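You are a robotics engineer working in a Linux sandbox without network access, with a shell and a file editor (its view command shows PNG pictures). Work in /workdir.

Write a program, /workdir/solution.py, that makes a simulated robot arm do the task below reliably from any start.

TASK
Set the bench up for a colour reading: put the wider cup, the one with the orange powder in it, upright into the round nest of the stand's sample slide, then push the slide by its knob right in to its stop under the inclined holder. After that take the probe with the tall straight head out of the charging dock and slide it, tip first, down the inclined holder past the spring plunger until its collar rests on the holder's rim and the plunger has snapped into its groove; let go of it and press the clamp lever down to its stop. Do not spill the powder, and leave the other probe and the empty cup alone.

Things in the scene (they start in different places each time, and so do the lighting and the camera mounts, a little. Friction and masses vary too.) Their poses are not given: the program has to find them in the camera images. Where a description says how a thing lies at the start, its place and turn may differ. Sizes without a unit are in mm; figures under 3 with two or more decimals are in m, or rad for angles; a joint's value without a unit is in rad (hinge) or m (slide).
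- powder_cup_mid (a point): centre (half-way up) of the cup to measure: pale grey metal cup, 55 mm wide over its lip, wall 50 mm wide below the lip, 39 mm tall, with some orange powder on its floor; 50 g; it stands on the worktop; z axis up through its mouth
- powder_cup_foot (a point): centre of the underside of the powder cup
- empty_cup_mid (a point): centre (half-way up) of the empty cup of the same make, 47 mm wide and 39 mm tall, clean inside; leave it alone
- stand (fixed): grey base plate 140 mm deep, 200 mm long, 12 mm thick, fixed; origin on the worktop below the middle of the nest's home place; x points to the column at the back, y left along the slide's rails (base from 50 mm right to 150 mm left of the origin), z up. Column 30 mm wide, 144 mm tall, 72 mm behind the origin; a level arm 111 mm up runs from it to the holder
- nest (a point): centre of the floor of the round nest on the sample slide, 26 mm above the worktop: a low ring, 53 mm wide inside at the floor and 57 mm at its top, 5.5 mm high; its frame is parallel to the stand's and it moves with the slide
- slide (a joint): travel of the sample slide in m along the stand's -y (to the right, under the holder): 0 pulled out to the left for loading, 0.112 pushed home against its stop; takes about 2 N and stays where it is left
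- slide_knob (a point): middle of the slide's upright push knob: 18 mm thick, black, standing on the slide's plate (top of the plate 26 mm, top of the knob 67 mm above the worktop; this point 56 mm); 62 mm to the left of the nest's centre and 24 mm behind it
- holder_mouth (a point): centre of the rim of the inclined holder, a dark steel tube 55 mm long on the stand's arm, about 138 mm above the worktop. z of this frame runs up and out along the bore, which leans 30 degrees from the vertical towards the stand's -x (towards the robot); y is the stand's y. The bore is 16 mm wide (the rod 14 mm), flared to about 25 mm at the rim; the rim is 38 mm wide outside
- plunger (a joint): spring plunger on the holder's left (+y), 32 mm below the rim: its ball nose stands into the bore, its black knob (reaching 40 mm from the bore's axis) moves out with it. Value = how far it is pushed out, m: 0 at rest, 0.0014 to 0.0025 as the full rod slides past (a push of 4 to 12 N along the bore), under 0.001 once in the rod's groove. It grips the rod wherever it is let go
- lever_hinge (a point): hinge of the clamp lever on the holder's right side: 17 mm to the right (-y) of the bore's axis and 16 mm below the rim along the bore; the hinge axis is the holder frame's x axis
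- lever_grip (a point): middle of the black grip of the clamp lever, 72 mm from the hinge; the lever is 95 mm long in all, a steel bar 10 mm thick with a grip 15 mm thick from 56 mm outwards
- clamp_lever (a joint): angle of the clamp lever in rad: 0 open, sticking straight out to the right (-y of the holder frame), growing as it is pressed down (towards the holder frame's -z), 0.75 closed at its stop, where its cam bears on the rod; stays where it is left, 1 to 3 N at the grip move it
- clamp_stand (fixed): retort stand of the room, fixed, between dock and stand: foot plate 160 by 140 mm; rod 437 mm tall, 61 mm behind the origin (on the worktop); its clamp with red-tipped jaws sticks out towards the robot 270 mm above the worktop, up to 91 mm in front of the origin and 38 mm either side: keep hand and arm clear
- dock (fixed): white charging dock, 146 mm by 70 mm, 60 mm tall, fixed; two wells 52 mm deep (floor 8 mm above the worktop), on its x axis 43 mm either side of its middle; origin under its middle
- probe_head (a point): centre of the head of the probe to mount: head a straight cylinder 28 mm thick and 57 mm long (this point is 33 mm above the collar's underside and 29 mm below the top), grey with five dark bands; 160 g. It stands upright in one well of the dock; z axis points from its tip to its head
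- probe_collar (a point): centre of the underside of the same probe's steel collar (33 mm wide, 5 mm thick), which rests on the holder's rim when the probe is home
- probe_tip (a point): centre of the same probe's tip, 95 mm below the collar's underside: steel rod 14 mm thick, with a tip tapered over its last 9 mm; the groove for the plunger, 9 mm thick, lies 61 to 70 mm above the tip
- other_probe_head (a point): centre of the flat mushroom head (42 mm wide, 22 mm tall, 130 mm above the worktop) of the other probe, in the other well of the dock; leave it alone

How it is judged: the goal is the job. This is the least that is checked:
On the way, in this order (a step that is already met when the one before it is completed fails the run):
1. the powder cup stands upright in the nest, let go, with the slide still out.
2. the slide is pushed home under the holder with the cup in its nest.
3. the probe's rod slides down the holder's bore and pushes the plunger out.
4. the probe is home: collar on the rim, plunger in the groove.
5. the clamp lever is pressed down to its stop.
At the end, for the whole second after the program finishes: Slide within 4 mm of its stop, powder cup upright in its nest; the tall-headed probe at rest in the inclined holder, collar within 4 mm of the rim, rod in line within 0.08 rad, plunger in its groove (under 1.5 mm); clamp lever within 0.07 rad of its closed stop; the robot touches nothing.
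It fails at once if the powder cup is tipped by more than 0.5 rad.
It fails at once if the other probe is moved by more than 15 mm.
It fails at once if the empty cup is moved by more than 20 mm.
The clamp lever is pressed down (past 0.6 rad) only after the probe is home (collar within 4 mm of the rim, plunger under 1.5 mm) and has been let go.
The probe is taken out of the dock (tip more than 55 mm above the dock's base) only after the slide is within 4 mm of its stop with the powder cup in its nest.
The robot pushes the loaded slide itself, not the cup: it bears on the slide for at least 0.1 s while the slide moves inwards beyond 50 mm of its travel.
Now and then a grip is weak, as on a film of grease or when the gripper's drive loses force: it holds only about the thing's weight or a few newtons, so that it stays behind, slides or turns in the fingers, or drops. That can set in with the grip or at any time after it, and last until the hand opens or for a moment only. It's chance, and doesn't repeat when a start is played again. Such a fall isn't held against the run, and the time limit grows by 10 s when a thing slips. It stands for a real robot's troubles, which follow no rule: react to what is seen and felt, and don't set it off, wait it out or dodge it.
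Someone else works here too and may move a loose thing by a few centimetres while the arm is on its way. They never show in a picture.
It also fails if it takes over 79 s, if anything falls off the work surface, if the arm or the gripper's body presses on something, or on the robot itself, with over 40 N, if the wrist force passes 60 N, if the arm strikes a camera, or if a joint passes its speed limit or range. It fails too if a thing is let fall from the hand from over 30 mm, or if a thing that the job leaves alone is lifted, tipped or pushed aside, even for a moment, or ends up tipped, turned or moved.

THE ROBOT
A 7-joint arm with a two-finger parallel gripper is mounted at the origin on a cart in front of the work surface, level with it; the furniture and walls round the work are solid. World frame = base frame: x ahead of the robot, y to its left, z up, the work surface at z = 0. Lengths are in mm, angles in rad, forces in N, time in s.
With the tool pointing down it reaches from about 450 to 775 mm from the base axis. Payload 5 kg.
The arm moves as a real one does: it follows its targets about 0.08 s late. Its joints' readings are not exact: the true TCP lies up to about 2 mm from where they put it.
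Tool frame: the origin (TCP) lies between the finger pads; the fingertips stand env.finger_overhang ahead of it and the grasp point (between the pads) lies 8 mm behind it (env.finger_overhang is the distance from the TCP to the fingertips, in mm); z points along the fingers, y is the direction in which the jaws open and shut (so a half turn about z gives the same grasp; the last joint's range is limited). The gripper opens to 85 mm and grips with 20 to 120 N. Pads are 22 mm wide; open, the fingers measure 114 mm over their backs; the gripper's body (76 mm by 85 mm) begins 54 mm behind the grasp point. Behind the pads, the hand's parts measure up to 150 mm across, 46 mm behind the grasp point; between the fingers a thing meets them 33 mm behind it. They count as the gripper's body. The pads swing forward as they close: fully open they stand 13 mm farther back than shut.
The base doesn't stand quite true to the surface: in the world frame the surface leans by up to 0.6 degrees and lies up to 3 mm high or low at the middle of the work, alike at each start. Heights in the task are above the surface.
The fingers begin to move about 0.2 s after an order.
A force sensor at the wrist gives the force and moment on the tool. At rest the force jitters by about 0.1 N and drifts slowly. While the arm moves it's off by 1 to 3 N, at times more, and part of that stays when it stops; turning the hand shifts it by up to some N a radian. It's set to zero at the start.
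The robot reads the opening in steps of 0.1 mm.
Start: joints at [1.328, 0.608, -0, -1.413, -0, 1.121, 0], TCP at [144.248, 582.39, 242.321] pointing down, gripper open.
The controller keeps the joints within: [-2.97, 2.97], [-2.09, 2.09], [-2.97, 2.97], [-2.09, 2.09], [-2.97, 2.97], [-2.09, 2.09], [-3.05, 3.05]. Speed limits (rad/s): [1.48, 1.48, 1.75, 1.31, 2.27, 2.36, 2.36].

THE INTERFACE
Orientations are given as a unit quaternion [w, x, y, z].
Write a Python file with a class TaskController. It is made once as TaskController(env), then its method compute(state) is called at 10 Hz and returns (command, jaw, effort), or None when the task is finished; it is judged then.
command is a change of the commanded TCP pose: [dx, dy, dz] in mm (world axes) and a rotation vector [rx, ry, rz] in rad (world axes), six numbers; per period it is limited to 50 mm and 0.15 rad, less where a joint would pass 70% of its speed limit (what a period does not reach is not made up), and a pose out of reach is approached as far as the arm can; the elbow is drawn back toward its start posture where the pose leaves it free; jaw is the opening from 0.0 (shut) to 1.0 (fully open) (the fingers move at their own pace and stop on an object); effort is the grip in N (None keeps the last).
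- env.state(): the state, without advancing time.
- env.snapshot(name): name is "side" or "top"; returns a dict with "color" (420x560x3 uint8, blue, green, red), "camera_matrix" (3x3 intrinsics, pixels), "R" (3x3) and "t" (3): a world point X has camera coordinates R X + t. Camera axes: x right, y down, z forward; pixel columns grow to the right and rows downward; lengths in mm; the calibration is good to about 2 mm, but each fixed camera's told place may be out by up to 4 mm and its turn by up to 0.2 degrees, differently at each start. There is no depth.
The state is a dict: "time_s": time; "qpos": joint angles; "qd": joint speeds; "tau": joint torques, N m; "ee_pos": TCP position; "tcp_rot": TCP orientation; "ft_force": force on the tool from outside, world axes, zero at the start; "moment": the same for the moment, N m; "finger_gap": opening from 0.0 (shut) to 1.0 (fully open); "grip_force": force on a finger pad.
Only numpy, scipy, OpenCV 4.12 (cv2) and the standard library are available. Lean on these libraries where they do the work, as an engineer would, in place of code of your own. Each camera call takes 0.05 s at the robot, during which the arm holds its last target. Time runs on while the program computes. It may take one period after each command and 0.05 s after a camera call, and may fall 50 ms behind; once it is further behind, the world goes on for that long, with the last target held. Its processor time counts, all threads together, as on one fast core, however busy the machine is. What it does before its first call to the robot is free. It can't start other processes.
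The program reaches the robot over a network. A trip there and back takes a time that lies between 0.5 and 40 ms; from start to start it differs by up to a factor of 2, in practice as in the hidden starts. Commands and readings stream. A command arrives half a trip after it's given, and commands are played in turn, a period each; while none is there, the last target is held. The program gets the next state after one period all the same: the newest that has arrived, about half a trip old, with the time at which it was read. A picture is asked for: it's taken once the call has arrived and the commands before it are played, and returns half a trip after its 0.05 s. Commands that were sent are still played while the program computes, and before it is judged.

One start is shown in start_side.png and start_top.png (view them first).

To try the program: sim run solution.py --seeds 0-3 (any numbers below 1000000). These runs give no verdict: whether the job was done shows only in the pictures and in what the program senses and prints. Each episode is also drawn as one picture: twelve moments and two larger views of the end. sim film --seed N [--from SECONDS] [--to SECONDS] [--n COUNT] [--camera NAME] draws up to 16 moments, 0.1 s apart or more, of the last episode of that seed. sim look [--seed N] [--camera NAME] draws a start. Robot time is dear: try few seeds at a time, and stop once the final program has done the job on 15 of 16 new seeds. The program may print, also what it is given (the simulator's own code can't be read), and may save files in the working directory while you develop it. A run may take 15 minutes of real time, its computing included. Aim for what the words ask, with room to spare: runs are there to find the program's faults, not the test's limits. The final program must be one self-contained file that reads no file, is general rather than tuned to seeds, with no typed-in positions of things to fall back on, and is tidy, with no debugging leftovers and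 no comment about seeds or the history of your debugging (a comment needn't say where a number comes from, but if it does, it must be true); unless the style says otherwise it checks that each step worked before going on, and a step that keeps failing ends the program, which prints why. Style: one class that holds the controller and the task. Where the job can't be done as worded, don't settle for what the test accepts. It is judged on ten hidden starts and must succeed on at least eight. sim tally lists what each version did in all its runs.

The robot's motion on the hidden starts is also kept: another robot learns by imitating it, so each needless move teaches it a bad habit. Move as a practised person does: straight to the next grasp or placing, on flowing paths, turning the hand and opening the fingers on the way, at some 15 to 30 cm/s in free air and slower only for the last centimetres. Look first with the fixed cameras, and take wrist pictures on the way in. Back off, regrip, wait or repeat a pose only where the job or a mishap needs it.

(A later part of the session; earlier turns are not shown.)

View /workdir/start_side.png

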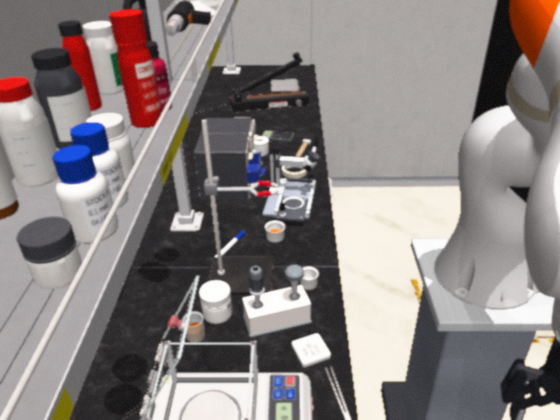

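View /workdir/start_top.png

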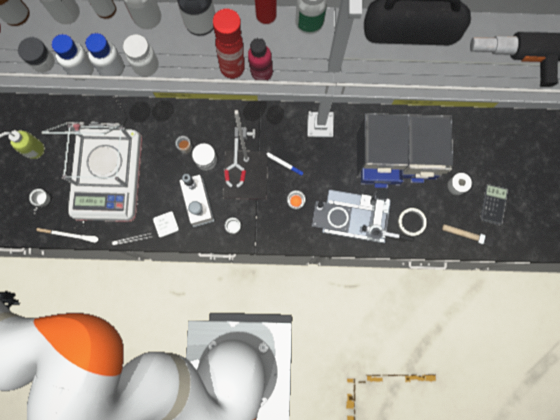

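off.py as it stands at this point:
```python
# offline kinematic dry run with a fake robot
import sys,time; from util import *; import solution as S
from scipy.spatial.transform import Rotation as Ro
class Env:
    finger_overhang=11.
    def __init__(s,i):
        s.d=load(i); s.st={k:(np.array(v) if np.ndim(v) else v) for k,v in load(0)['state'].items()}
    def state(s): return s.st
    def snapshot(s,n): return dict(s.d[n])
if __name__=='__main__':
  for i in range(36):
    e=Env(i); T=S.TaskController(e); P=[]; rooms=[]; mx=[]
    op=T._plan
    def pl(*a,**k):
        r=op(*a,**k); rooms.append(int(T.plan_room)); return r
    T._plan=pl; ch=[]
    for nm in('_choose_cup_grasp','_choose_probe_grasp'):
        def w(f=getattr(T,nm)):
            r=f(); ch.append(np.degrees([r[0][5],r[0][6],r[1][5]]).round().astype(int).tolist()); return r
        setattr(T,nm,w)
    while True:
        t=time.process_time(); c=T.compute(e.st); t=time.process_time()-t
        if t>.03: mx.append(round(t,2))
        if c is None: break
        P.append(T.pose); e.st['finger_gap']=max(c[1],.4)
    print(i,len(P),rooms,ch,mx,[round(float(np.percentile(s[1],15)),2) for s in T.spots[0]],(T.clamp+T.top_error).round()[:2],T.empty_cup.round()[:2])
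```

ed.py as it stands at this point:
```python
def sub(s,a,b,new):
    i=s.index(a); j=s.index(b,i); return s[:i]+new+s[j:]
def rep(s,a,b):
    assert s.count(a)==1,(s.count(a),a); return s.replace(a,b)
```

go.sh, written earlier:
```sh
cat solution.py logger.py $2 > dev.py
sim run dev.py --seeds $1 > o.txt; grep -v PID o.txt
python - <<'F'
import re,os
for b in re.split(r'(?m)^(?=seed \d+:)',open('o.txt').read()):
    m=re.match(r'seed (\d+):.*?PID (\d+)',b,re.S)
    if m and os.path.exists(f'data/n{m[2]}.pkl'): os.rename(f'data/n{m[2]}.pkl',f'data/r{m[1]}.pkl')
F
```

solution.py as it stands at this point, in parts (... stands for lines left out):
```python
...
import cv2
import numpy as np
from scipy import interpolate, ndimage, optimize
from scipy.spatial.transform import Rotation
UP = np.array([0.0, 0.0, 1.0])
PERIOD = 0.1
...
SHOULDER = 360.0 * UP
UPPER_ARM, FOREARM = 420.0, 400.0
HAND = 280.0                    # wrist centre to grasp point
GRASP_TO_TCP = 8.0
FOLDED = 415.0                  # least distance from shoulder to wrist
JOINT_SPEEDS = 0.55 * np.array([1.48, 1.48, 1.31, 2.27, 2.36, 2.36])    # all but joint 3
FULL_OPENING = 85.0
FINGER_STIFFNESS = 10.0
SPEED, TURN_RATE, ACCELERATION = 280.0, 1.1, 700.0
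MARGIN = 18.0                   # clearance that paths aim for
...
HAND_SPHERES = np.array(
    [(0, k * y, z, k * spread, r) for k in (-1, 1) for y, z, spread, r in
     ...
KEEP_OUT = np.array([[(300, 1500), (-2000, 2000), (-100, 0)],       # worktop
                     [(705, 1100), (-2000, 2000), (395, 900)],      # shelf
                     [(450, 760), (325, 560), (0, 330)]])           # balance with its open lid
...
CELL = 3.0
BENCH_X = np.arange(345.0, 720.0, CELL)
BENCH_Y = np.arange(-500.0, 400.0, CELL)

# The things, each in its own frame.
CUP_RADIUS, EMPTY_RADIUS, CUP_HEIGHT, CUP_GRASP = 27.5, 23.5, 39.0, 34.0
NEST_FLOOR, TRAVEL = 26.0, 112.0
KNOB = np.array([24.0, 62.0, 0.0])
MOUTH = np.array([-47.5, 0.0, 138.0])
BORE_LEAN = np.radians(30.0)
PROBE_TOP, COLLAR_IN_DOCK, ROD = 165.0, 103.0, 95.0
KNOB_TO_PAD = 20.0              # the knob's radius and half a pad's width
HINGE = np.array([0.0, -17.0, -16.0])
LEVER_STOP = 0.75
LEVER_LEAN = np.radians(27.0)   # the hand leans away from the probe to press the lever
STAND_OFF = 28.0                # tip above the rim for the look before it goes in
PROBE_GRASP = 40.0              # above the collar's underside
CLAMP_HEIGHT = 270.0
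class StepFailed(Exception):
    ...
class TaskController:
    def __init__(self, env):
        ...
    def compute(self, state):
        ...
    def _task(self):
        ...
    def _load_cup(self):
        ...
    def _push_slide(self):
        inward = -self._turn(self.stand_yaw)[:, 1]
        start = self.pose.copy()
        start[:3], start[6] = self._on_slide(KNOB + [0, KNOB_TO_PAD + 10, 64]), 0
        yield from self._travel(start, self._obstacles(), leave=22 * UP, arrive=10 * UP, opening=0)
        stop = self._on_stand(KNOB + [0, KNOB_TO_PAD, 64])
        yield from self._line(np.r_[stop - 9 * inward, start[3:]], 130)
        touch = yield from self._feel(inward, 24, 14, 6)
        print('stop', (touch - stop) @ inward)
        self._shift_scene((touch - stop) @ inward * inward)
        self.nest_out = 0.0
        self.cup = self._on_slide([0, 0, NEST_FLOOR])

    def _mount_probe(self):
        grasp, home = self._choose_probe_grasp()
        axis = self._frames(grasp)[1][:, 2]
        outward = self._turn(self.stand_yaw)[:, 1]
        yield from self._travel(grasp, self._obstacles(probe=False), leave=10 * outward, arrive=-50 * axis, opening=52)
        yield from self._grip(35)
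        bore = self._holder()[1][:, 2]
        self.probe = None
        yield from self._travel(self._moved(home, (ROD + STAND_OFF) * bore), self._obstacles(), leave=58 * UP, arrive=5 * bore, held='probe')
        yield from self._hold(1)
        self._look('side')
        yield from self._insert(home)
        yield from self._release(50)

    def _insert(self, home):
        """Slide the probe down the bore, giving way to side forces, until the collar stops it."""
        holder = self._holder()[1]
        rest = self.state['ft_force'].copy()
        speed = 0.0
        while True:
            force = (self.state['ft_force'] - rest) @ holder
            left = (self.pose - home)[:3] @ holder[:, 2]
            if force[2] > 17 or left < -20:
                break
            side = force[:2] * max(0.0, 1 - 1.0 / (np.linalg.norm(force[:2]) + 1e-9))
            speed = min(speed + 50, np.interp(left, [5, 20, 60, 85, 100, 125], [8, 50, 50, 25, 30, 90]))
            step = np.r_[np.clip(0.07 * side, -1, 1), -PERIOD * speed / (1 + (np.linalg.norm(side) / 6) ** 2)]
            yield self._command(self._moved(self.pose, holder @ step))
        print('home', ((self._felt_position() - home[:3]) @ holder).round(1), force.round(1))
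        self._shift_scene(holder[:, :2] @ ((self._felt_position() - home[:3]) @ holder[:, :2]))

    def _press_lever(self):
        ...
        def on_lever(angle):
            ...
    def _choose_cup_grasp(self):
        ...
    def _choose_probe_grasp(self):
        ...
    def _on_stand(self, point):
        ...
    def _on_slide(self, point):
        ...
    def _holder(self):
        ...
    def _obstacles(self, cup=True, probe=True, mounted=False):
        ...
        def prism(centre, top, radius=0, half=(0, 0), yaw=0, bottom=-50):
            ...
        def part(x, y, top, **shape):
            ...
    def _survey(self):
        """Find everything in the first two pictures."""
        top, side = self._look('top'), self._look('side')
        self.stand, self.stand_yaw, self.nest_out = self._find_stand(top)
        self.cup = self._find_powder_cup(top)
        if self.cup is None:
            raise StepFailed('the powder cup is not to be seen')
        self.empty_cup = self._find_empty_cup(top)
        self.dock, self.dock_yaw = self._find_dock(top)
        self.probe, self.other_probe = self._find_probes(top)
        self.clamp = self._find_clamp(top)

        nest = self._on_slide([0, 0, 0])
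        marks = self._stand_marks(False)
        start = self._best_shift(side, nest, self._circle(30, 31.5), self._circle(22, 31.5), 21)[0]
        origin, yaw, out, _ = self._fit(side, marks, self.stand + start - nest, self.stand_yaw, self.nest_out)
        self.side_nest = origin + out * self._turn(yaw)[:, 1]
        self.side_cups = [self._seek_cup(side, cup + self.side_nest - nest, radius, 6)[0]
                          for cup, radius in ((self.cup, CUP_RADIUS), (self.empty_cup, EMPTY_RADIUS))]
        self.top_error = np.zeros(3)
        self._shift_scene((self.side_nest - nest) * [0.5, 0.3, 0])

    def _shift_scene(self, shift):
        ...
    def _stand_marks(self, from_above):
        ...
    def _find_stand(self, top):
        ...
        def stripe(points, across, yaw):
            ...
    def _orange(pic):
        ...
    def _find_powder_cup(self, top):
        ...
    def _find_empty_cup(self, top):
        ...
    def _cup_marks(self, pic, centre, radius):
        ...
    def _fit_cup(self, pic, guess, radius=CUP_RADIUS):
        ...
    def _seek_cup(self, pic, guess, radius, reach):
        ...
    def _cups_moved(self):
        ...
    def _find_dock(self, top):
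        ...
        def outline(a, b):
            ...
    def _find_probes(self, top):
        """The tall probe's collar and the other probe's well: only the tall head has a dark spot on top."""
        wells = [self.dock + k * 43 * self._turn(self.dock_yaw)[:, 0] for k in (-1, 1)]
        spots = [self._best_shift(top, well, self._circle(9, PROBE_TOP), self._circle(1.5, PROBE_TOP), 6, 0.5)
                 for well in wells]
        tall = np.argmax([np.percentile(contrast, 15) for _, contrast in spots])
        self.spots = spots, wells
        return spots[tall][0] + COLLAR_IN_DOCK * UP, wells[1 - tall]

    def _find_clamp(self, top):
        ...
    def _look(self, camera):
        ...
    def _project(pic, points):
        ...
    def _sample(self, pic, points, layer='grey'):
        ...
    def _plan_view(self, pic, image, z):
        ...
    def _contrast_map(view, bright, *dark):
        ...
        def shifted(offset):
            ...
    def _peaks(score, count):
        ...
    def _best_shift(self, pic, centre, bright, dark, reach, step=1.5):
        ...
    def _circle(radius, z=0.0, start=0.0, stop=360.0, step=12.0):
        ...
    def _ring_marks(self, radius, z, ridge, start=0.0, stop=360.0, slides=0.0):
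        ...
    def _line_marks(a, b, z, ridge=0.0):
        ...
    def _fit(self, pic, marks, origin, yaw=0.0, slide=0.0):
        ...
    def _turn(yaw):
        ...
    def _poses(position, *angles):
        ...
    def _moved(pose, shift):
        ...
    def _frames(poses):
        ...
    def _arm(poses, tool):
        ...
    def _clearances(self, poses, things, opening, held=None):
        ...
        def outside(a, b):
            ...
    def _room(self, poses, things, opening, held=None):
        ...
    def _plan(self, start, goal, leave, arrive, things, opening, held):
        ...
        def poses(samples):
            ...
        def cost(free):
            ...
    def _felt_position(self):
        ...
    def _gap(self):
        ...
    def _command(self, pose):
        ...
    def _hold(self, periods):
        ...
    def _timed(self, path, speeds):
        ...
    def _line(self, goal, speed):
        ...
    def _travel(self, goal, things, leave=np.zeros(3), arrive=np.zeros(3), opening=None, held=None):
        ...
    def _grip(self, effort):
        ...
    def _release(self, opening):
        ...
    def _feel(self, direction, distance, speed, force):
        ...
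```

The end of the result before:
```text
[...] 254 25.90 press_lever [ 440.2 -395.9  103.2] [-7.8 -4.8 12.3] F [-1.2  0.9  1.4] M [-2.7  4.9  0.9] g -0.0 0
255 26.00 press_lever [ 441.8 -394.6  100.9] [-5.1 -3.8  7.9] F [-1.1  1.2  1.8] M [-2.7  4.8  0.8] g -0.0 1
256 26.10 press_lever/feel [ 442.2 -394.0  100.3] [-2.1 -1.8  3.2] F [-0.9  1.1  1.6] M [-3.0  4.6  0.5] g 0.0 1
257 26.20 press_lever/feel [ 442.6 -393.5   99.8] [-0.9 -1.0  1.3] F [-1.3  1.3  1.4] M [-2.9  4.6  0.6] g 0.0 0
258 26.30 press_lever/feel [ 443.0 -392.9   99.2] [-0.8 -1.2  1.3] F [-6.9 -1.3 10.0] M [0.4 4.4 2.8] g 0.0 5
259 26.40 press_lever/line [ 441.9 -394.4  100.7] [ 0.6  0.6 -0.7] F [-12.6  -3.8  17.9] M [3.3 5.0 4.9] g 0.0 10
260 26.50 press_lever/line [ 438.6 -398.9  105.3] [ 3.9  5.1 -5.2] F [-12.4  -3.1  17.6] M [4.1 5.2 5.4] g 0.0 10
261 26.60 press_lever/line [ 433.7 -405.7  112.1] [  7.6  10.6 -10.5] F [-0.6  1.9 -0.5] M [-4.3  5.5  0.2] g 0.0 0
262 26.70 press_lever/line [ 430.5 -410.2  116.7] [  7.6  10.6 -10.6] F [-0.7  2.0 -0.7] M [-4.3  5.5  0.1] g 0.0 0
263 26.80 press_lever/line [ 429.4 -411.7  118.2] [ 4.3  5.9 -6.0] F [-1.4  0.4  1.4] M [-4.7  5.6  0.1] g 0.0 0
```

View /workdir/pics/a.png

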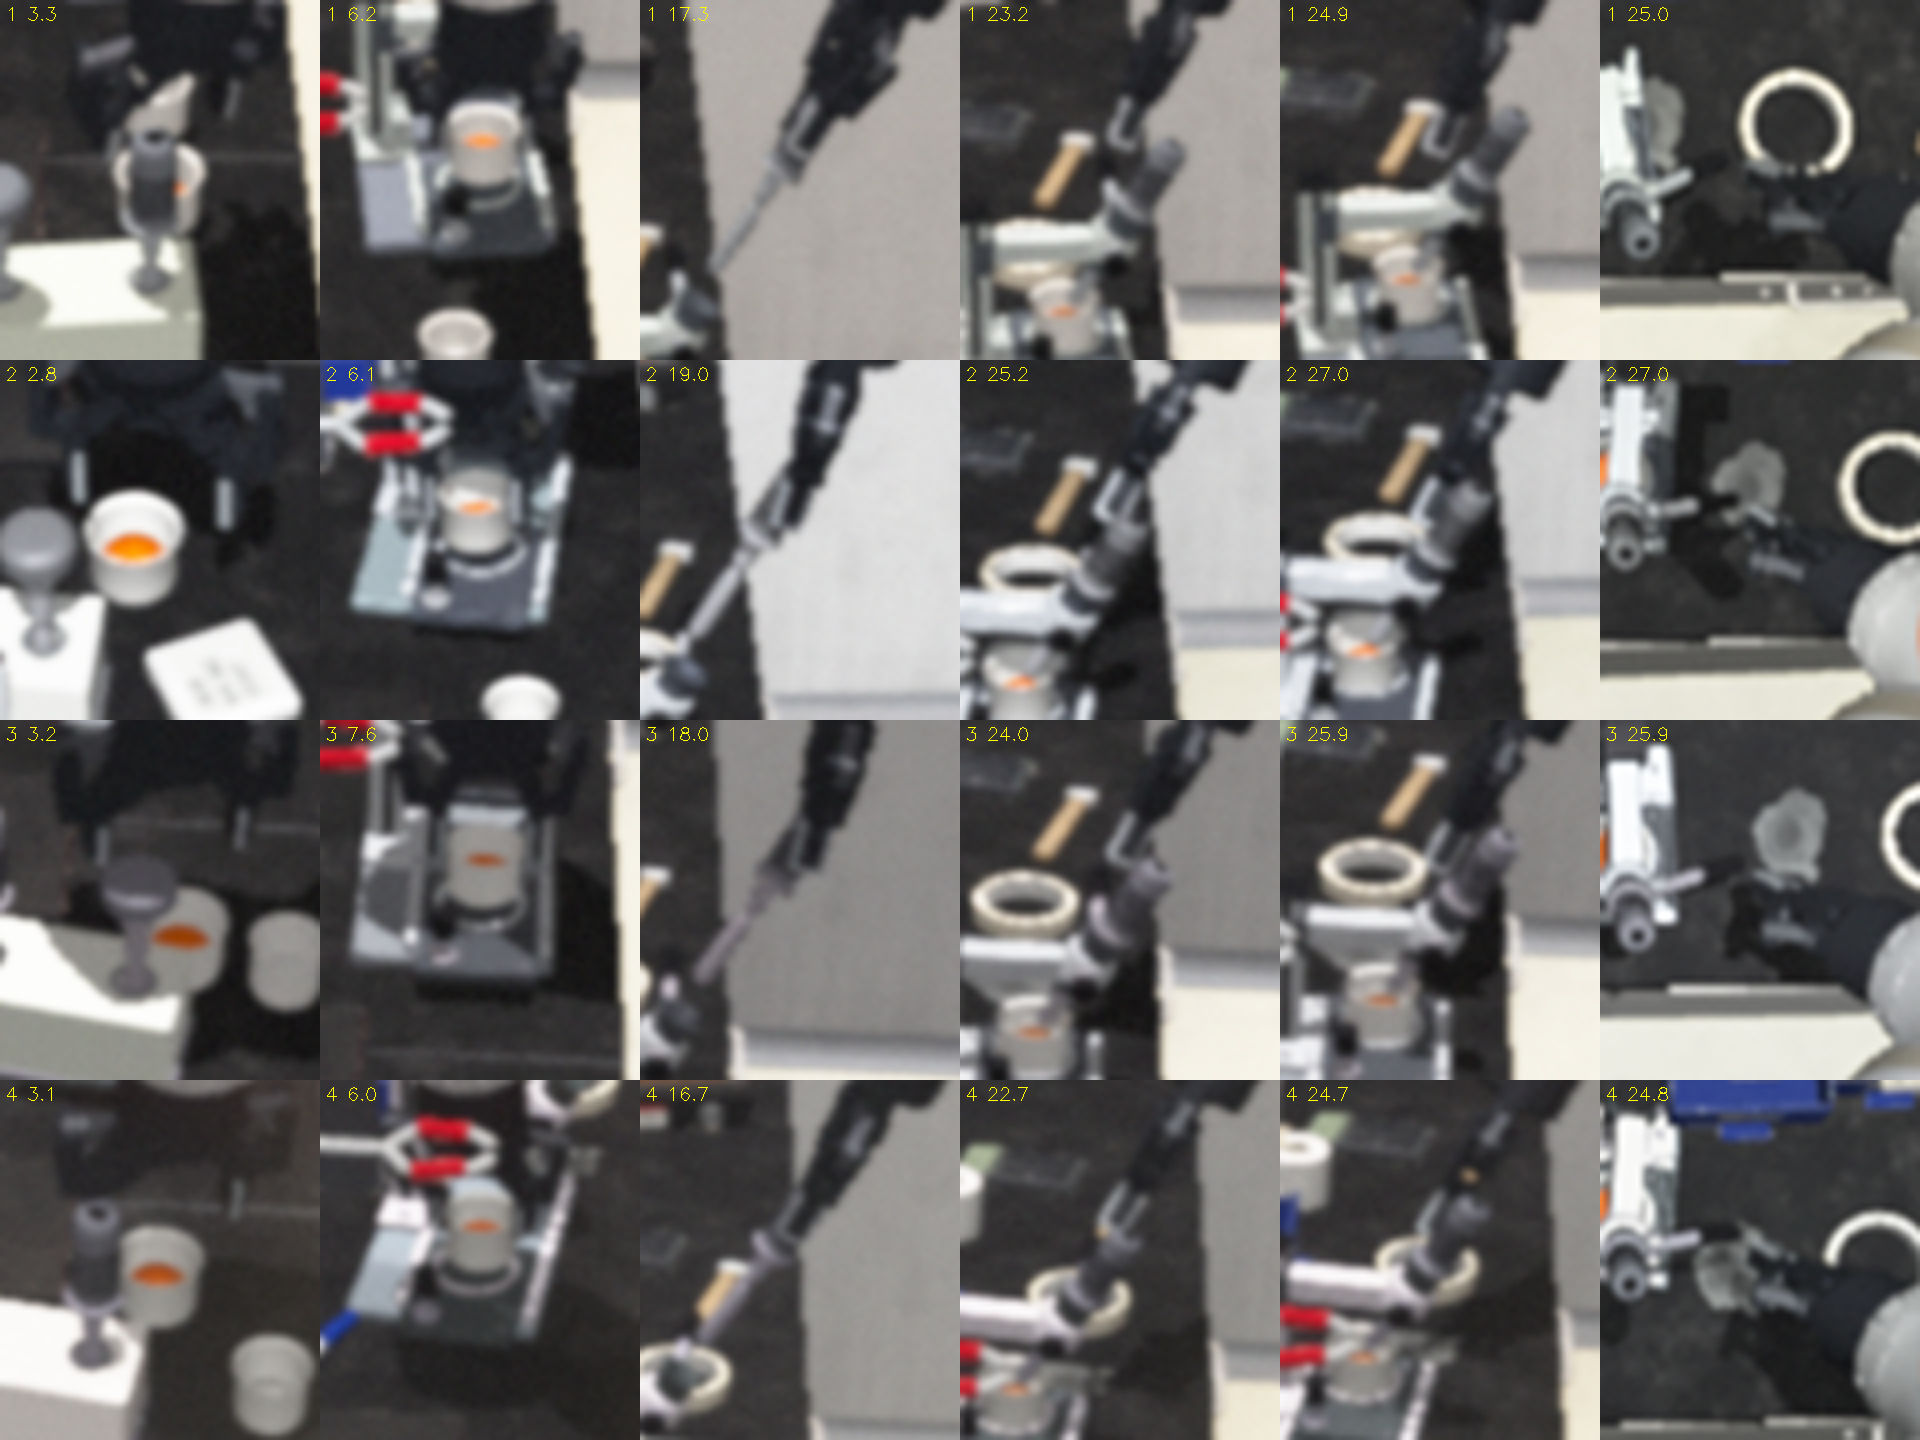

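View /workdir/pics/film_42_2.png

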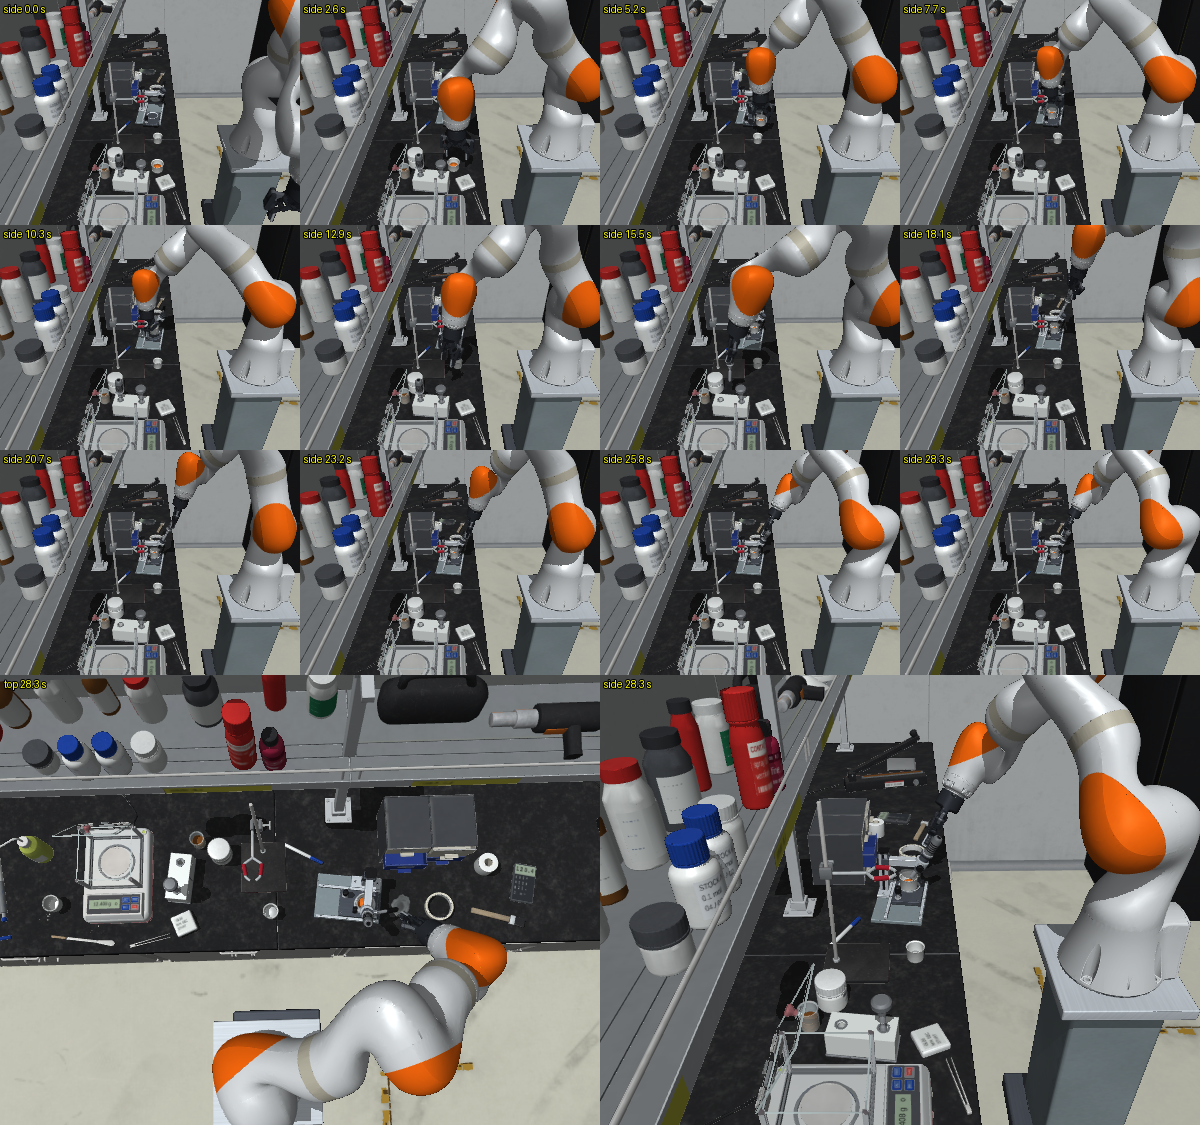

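```bash
cd /workdir; cat > t4.py <<'E'
from off import *
np.set_printoptions(precision=1,suppress=True,linewidth=200)
R=[]
for i in range(36):
    T=S.TaskController(Env(i)); T._survey(); side=T._look('side')
    nest=T._on_slide([0,0,0]); d=T.side_nest-nest
    p=T.probe*[1,1,0]
    q,c=T._best_shift(side,p+d,T._circle(9,165),T._circle(1.5,165),12,.5)
    sp,wells=T.spots; w=min(wells,key=lambda w:np.linalg.norm(w+-T.top_error-p))-T.top_error
    dk,dy=T._fit(side,np.vstack([T._line_marks(*ab,60) for ab in(((73,-35),(73,35)),((73,35),(-73,35)),((-73,35),(-73,-35)),((-73,-35),(73,-35)))]),T.dock+d,T.dock_yaw)[:2]
    R.append(np.r_[p[:2],(q-p-d)[:2],(p-w)[:2],(dk-T.dock-d)[:2],(T.side_cups[0]-T.cup-d)[:2],np.percentile(c,15)*10]); print(i,R[-1])
print(np.median(R,0),np.std(R,0))
E
python t4.py
```

```text
0 [608.8 190.5  -1.5  -6.   -0.5   0.   -1.2  -6.4   0.4  -6.9   6.6]
1 [466.3 144.   -1.5  -3.    0.    0.   -0.7  -2.5   0.7  -3.2   7.7]
2 [630.1 254.5  -3.  -10.   -0.5  -0.5  -2.7  -9.1  -0.5  -9.    8.8]
3 [570.6 151.3   0.5  -0.5  -1.   -0.5  -0.2  -0.6   0.6  -1.8   5.6]
4 [511.7 168.6  -2.5  -3.    0.5   0.   -2.   -3.5  -0.6  -5.1   5.6]
5 [620.5 234.4  -2.   -3.5  -1.   -0.5  -2.5  -2.9  -1.2  -3.5   8.6]
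6 [616.8 168.1   0.5  -5.5  -1.   -0.5   0.3  -5.6   1.3  -5.3   7.1]
7 [498.8 175.3  -1.5  -2.5   0.    0.   -0.5  -3.   -0.2  -3.8   6.7]
8 [610.1 155.2  -0.5  -1.5  -0.5   0.   -1.   -1.   -0.6  -2.2   5.6]
9 [535.6 171.9  -3.   -7.   -1.5   0.5  -2.   -6.3  -1.5  -7.    6.4]
10 [509.1 148.4  -2.   -5.    0.    0.5  -1.5  -4.4  -0.6  -5.4   2.5]
11 [490.4 189.8  -2.5  -4.   -0.5  -1.   -2.4  -3.8  -1.2  -6.5   4.3]
12 [501.8 165.4  -2.5  -2.5  -0.5   0.   -3.1  -2.1  -0.9  -4.5   6.3]
13 [486.9 193.8  -0.5  -2.5  -0.5  -0.5  -0.8  -3.1  -0.3  -4.1   7.3]
14 [514.8 168.4  -2.5  -5.5   0.5   0.5  -0.7  -5.7  -0.3  -6.2   6.2]
15 [507.9 158.5  -0.5  -3.    0.5   0.    0.   -3.7   0.3  -4.    6.3]
16 [514.  136.2  -2.   -3.    0.5   0.5  -0.5  -3.   -0.7  -4.7   5.9]
17 [526.8 179.7  -1.5   0.    0.    0.   -0.7  -0.6  -1.   -1.6   6.5]
18 [531.1 171.   -2.   -4.    0.5   0.   -1.1  -4.   -0.1  -4.9   6.8]
19 [476.6 163.4  -2.   -3.5   0.5  -0.5  -1.   -3.4   0.   -4.3   7.7]
20 [586.  154.2   1.   -2.    6.    4.    7.6   2.5   0.3  -2.5   4.9]
21 [581.6 142.1   0.5  -3.5  -0.5  -0.5   0.2  -4.2   0.7  -4.6   4.8]
22 [430.7 130.3  -2.   -4.   -0.5   0.   -1.8  -3.9  -1.5  -5.7   3.9]
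23 [516.5 185.3  -2.   -5.   -0.5   0.   -2.8  -5.2  -0.1  -5.7   6.1]
24 [615.5 262.8  -1.   -1.5  -1.   -1.   -1.2  -1.8  -0.5  -4.6   8.7]
25 [563.  160.6   1.   -5.   -0.5   0.5   0.9  -3.6   0.2  -4.3   5.5]
26 [523.9 178.5  -5.5  -5.   -6.    0.5   3.9  -7.7  -0.8  -6.    5.6]
27 [526.4 184.7   1.   -5.    0.5   0.    1.4  -6.2   0.5  -4.4   7.3]
28 [523.9 174.2   0.   -3.5   0.    1.    0.1  -4.    1.3  -4.1   5.5]
29 [454.  129.9   0.   -6.    0.5   0.5   1.1  -6.4  -0.4  -6.6   4.6]
30 [604.7 169.8   0.   -2.5  -0.5   0.   -0.8  -1.6  -0.4  -3.6   5. ]
31 [517.2 154.3  -1.   -1.   -0.5  -0.5  -0.9  -1.8   0.   -3.7   5.7]
32 [602.4 196.   -1.   -5.5  -1.   -1.   -1.5  -6.2  -0.2  -5.8   5.9]
33 [511.  161.4  -2.   -5.    1.   -0.5  -0.9  -6.3  -0.5  -6.1   4. ]
34 [586.9 182.6   0.5  -3.5  -1.    0.5   0.3  -2.2  -0.1  -3.5   4.2]
35 [584.9 200.5  -2.5  -4.    0.   -0.5  -1.6  -4.8  -0.8  -6.4   6.2]
[525.2 169.2  -1.5  -3.5  -0.5   0.   -0.9  -3.7  -0.3  -4.6   6. ] [52.1 29.3  1.4  1.9  1.5  0.8  1.9  2.2  0.7  1.6  1.4]
```

```bash
cd /workdir; python - <<'E'
from ed import *
s=open('solution.py').read()
s=rep(s,"MOUTH = np.array([-47.5,","MOUTH = np.array([-51.5,")
s=rep(s,"KNOB_TO_PAD = 20.0              # the knob's radius and half a pad's width","KNOB_TO_PAD = 22.3              # knob's axis to grasp point while the fingers' side bears on it")
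s=rep(s,"self._circle(1.5, PROBE_TOP), 6, 0.5)","self._circle(1.5, PROBE_TOP), 12, 0.75)")
s=rep(s,"KNOB_TO_PAD + 10, 64","KNOB_TO_PAD + 14, 64")
s=rep(s,"self._feel(inward, 24, 14, 6)","self._feel(inward, 26, 18, 6)")
s=rep(s,"self._grip(35)","self._grip(24)")
s=rep(s,"[5, 20, 60, 85, 100, 125], [8, 50, 50, 25, 30, 90]","[3.5, 20, 60, 85, 100, 125], [4.5, 55, 55, 30, 35, 90]")
s=rep(s,"""        self.top_error = np.zeros(3)
""","""        spot = self._best_shift(side, self.probe * [1, 1, 0] + self.side_nest - nest, self._circle(9, PROBE_TOP),
                                self._circle(1.5, PROBE_TOP), 12, 0.75)[0]
        self.probe[0] += np.clip(spot[0] - self.probe[0] - (self.side_nest - nest)[0], -4, 4) / 2
        print('side-top', (self.side_nest - nest).round(1))
        self.top_error = np.zeros(3)
""")
s=rep(s,"""        print('home',""","""        print('topy', self.top_error.round(1)); print('home',""")
s=rep(s,"        self._shift_scene(holder[:, :2] @ ((self._felt_position() - home[:3]) @ holder[:, :2]))\n","")
s=rep(s,"        axis = self._frames(grasp)[1][:, 2]\n","        axis = self._frames(grasp)[1][:, 2]\n        print('probe grasp', np.degrees([grasp[5], grasp[6], home[5]]).round())\n")
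open('solution.py','w').write(s)
E
bash go.sh 5-12 | grep -v drawn
```

```text
seed 5: ran (25.87 s, 0.2 s of it while the program computed)
  peaks (forces smoothed over 0.04 s; joint_speed as a share of its limit): {'wrist_N': 28.66, 'joint_speed': 0.54}
  printed:
    side-top [2.8 3.6 0. ]
    relook [-0.2  0.7  0. ] 0.823812046597223
    nest miss [  3.2   4.5 -42. ] 0.29139981822298067
    touch [ 0.05534088 -0.03884472 -0.04382828]
    stop 11.080077474714324
    probe grasp [135.  10.  -5.]
    topy [-3.6 10.2  0. ]
    home [-4.6 -0.  13.3] [-4.9 -0.3 21.8]
    lever 2.7205418005706186
seed 6: ran (26.42 s, 0.11 s of it while the program computed)
  peaks (forces smoothed over 0.04 s; joint_speed as a share of its limit): {'wrist_N': 28.59, 'joint_speed': 0.69}
  printed:
    side-top [-1.5  9.3  0. ]
    relook [-0.   0.7  0. ] 0.8360643578198717
    nest miss [  0.8   3.4 -42. ] 0.26674883602333993
    touch [ 0.02028574  0.00092443 -0.16372191]
    stop 3.3416516342082274
    probe grasp [105.  20.  -3.]
    topy [0.1 0.6 0. ]
    home [-2.8  0.2 -0.5] [-1.3  2.1 26. ]
    lever 2.6131940755434684
seed 7: ran (26.47 s, 0.17 s of it while the program computed)
  peaks (forces smoothed over 0.04 s; joint_speed as a share of its limit): {'wrist_N': 26.05, 'joint_speed': 0.54}
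  printed:
    side-top [-1.6  2.9  0. ]
    relook [-0.1  1.2  0. ] 0.7909122399613873
    nest miss [ -0.3   2.3 -42. ] 0.2957992629388443
    touch [ 0.07698685 -0.00420091 -0.1595538 ]
    stop 4.345695112385348
    probe grasp [ 0. 10. -6.]
    topy [1.6 3.4 0. ]
    home [-2.8 -1.   0.1] [-1.9  3.2 21.4]
    lever 2.6267168278854607
seed 8: ran (27.52 s, 0.21 s of it while the program computed)
  peaks (forces smoothed over 0.04 s; joint_speed as a share of its limit): {'wrist_N': 22.98, 'joint_speed': 0.55}; upsets: ['powder_cup was moved 16 mm at 2.2 s']
  printed:
    side-top [ 0.8 -6.3  0. ]
    relook [ 9.2 13.7  0. ] 0.7971966978717129
    nest miss [  1.    3.5 -42. ] 0.40569997410994224
    touch [-0.01645276  0.01440173 -0.24771117]
    stop 0.10577165677575438
    probe grasp [105.   5.   2.]
    topy [-1.4  2.   0. ]
    home [-0.9  0.5 -2. ] [ 0.5  1.9 20.2]
    lever 1.037070643075899
seed 9: ran (25.97 s, 0.2 s of it while the program computed)
  peaks (forces smoothed over 0.04 s; joint_speed as a share of its limit): {'wrist_N': 39.43, 'joint_speed': 0.54}; upsets: ['powder_cup was moved 22 mm at 2.7 s']
  printed:
    side-top [-1.1 15.9  0. ]
    relook [-18.7 -10.3   0. ] 0.5722089142540543
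    nest miss [ -4.3  -4.1 -42. ] 0.31891006073311734
    touch [ 1.41435324 -0.26684891  5.39431508]
    stop 7.681029903090158
    probe grasp [15. 10.  2.]
    topy [4.5 3.1 0. ]
    home [-2.1 -0.8 -0.5] [-2.6  5.  36.8]
    lever 2.604465396244816
seed 10: ran (26.48 s, 0.07 s of it while the program computed)
  peaks (forces smoothed over 0.04 s; joint_speed as a share of its limit): {'wrist_N': 27.04, 'joint_speed': 0.55}
  printed:
    side-top [0.6 9.5 0. ]
    relook [0.1 0.1 0. ] 0.8282826185011254
    nest miss [ -1.3   2.7 -42. ] 0.4203005998670499
    touch [ 0.2095144  -0.05233714  0.57307605]
    stop 7.448105943805724
    probe grasp [ 0.  5. -7.]
    topy [1.9 4.4 0. ]
    home [-0.6 -0.4 -1.6] [-2.8  3.9 23. ]
    lever 0.9196986366266847
seed 11: ran (9.22 s, 0.15 s of it while the program computed)
  peaks (forces smoothed over 0.04 s; joint_speed as a share of its limit): {'wrist_N': 15.45, 'joint_speed': 0.45}
  printed:
    Traceback (most recent call last):
      File "/workdir/dev.py", line 720, in compute
        try: c = super().compute(st)
                 ~~~~~~~~~~~~~~~^^^^
      File "/workdir/dev.py", line 75, in compute
        return next(self.steps, None)
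      File "/workdir/dev.py", line 84, in _task
        yield from self._load_cup()
      File "/workdir/dev.py", line 112, in _load_cup
        print('touch', touch - place[:3])
                       ~~~~~~^~~~~~~~~~~
    TypeError: unsupported operand type(s) for -: 'NoneType' and 'float'
    side-top [14.9  4.7  0. ]
    relook [-0.   0.1  0. ] 0.8353009782471865
    nest miss [  1.2   4.8 -42. ] 0.40811777017142786
    Traceback (most recent call last):
      File "/workdir/dev.py", line 720, in compute
        try: c = super().compute(st)
                 ~~~~~~~~~~~~~~~^^^^
      File "/workdir/dev.py", line 75, in compute
        return next(self.steps, None)
      File "/workdir/dev.py", line 84, in _task
        yield from self._load_cup()
      File "/workdir/dev.py", line 112, in _load_cup
        print('touch', touch - place[:3])
                       ~~~~~~^~~~~~~~~~~
    TypeError: unsupported operand type(s) for -: 'NoneType' and 'float'
seed 12: ran (26.62 s, 0.14 s of it while the program computed)
  peaks (forces smoothed over 0.04 s; joint_speed as a share of its limit): {'wrist_N': 27.34, 'joint_speed': 0.55}
  printed:
    side-top [2.  1.8 0. ]
    relook [0.  0.7 0. ] 0.8160959888071125
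    nest miss [  0.9   6.4 -42. ] 0.33969250771438164
    touch [ 0.02032455 -0.01643381 -0.19667611]
    stop 6.187748946245096
    probe grasp [ 0.  5. -7.]
    topy [-1.2  5.7  0. ]
    home [-0.1 -0.8 -0.5] [ 0.3  4.5 25.4]
    lever 1.726516725865485
8 run
```

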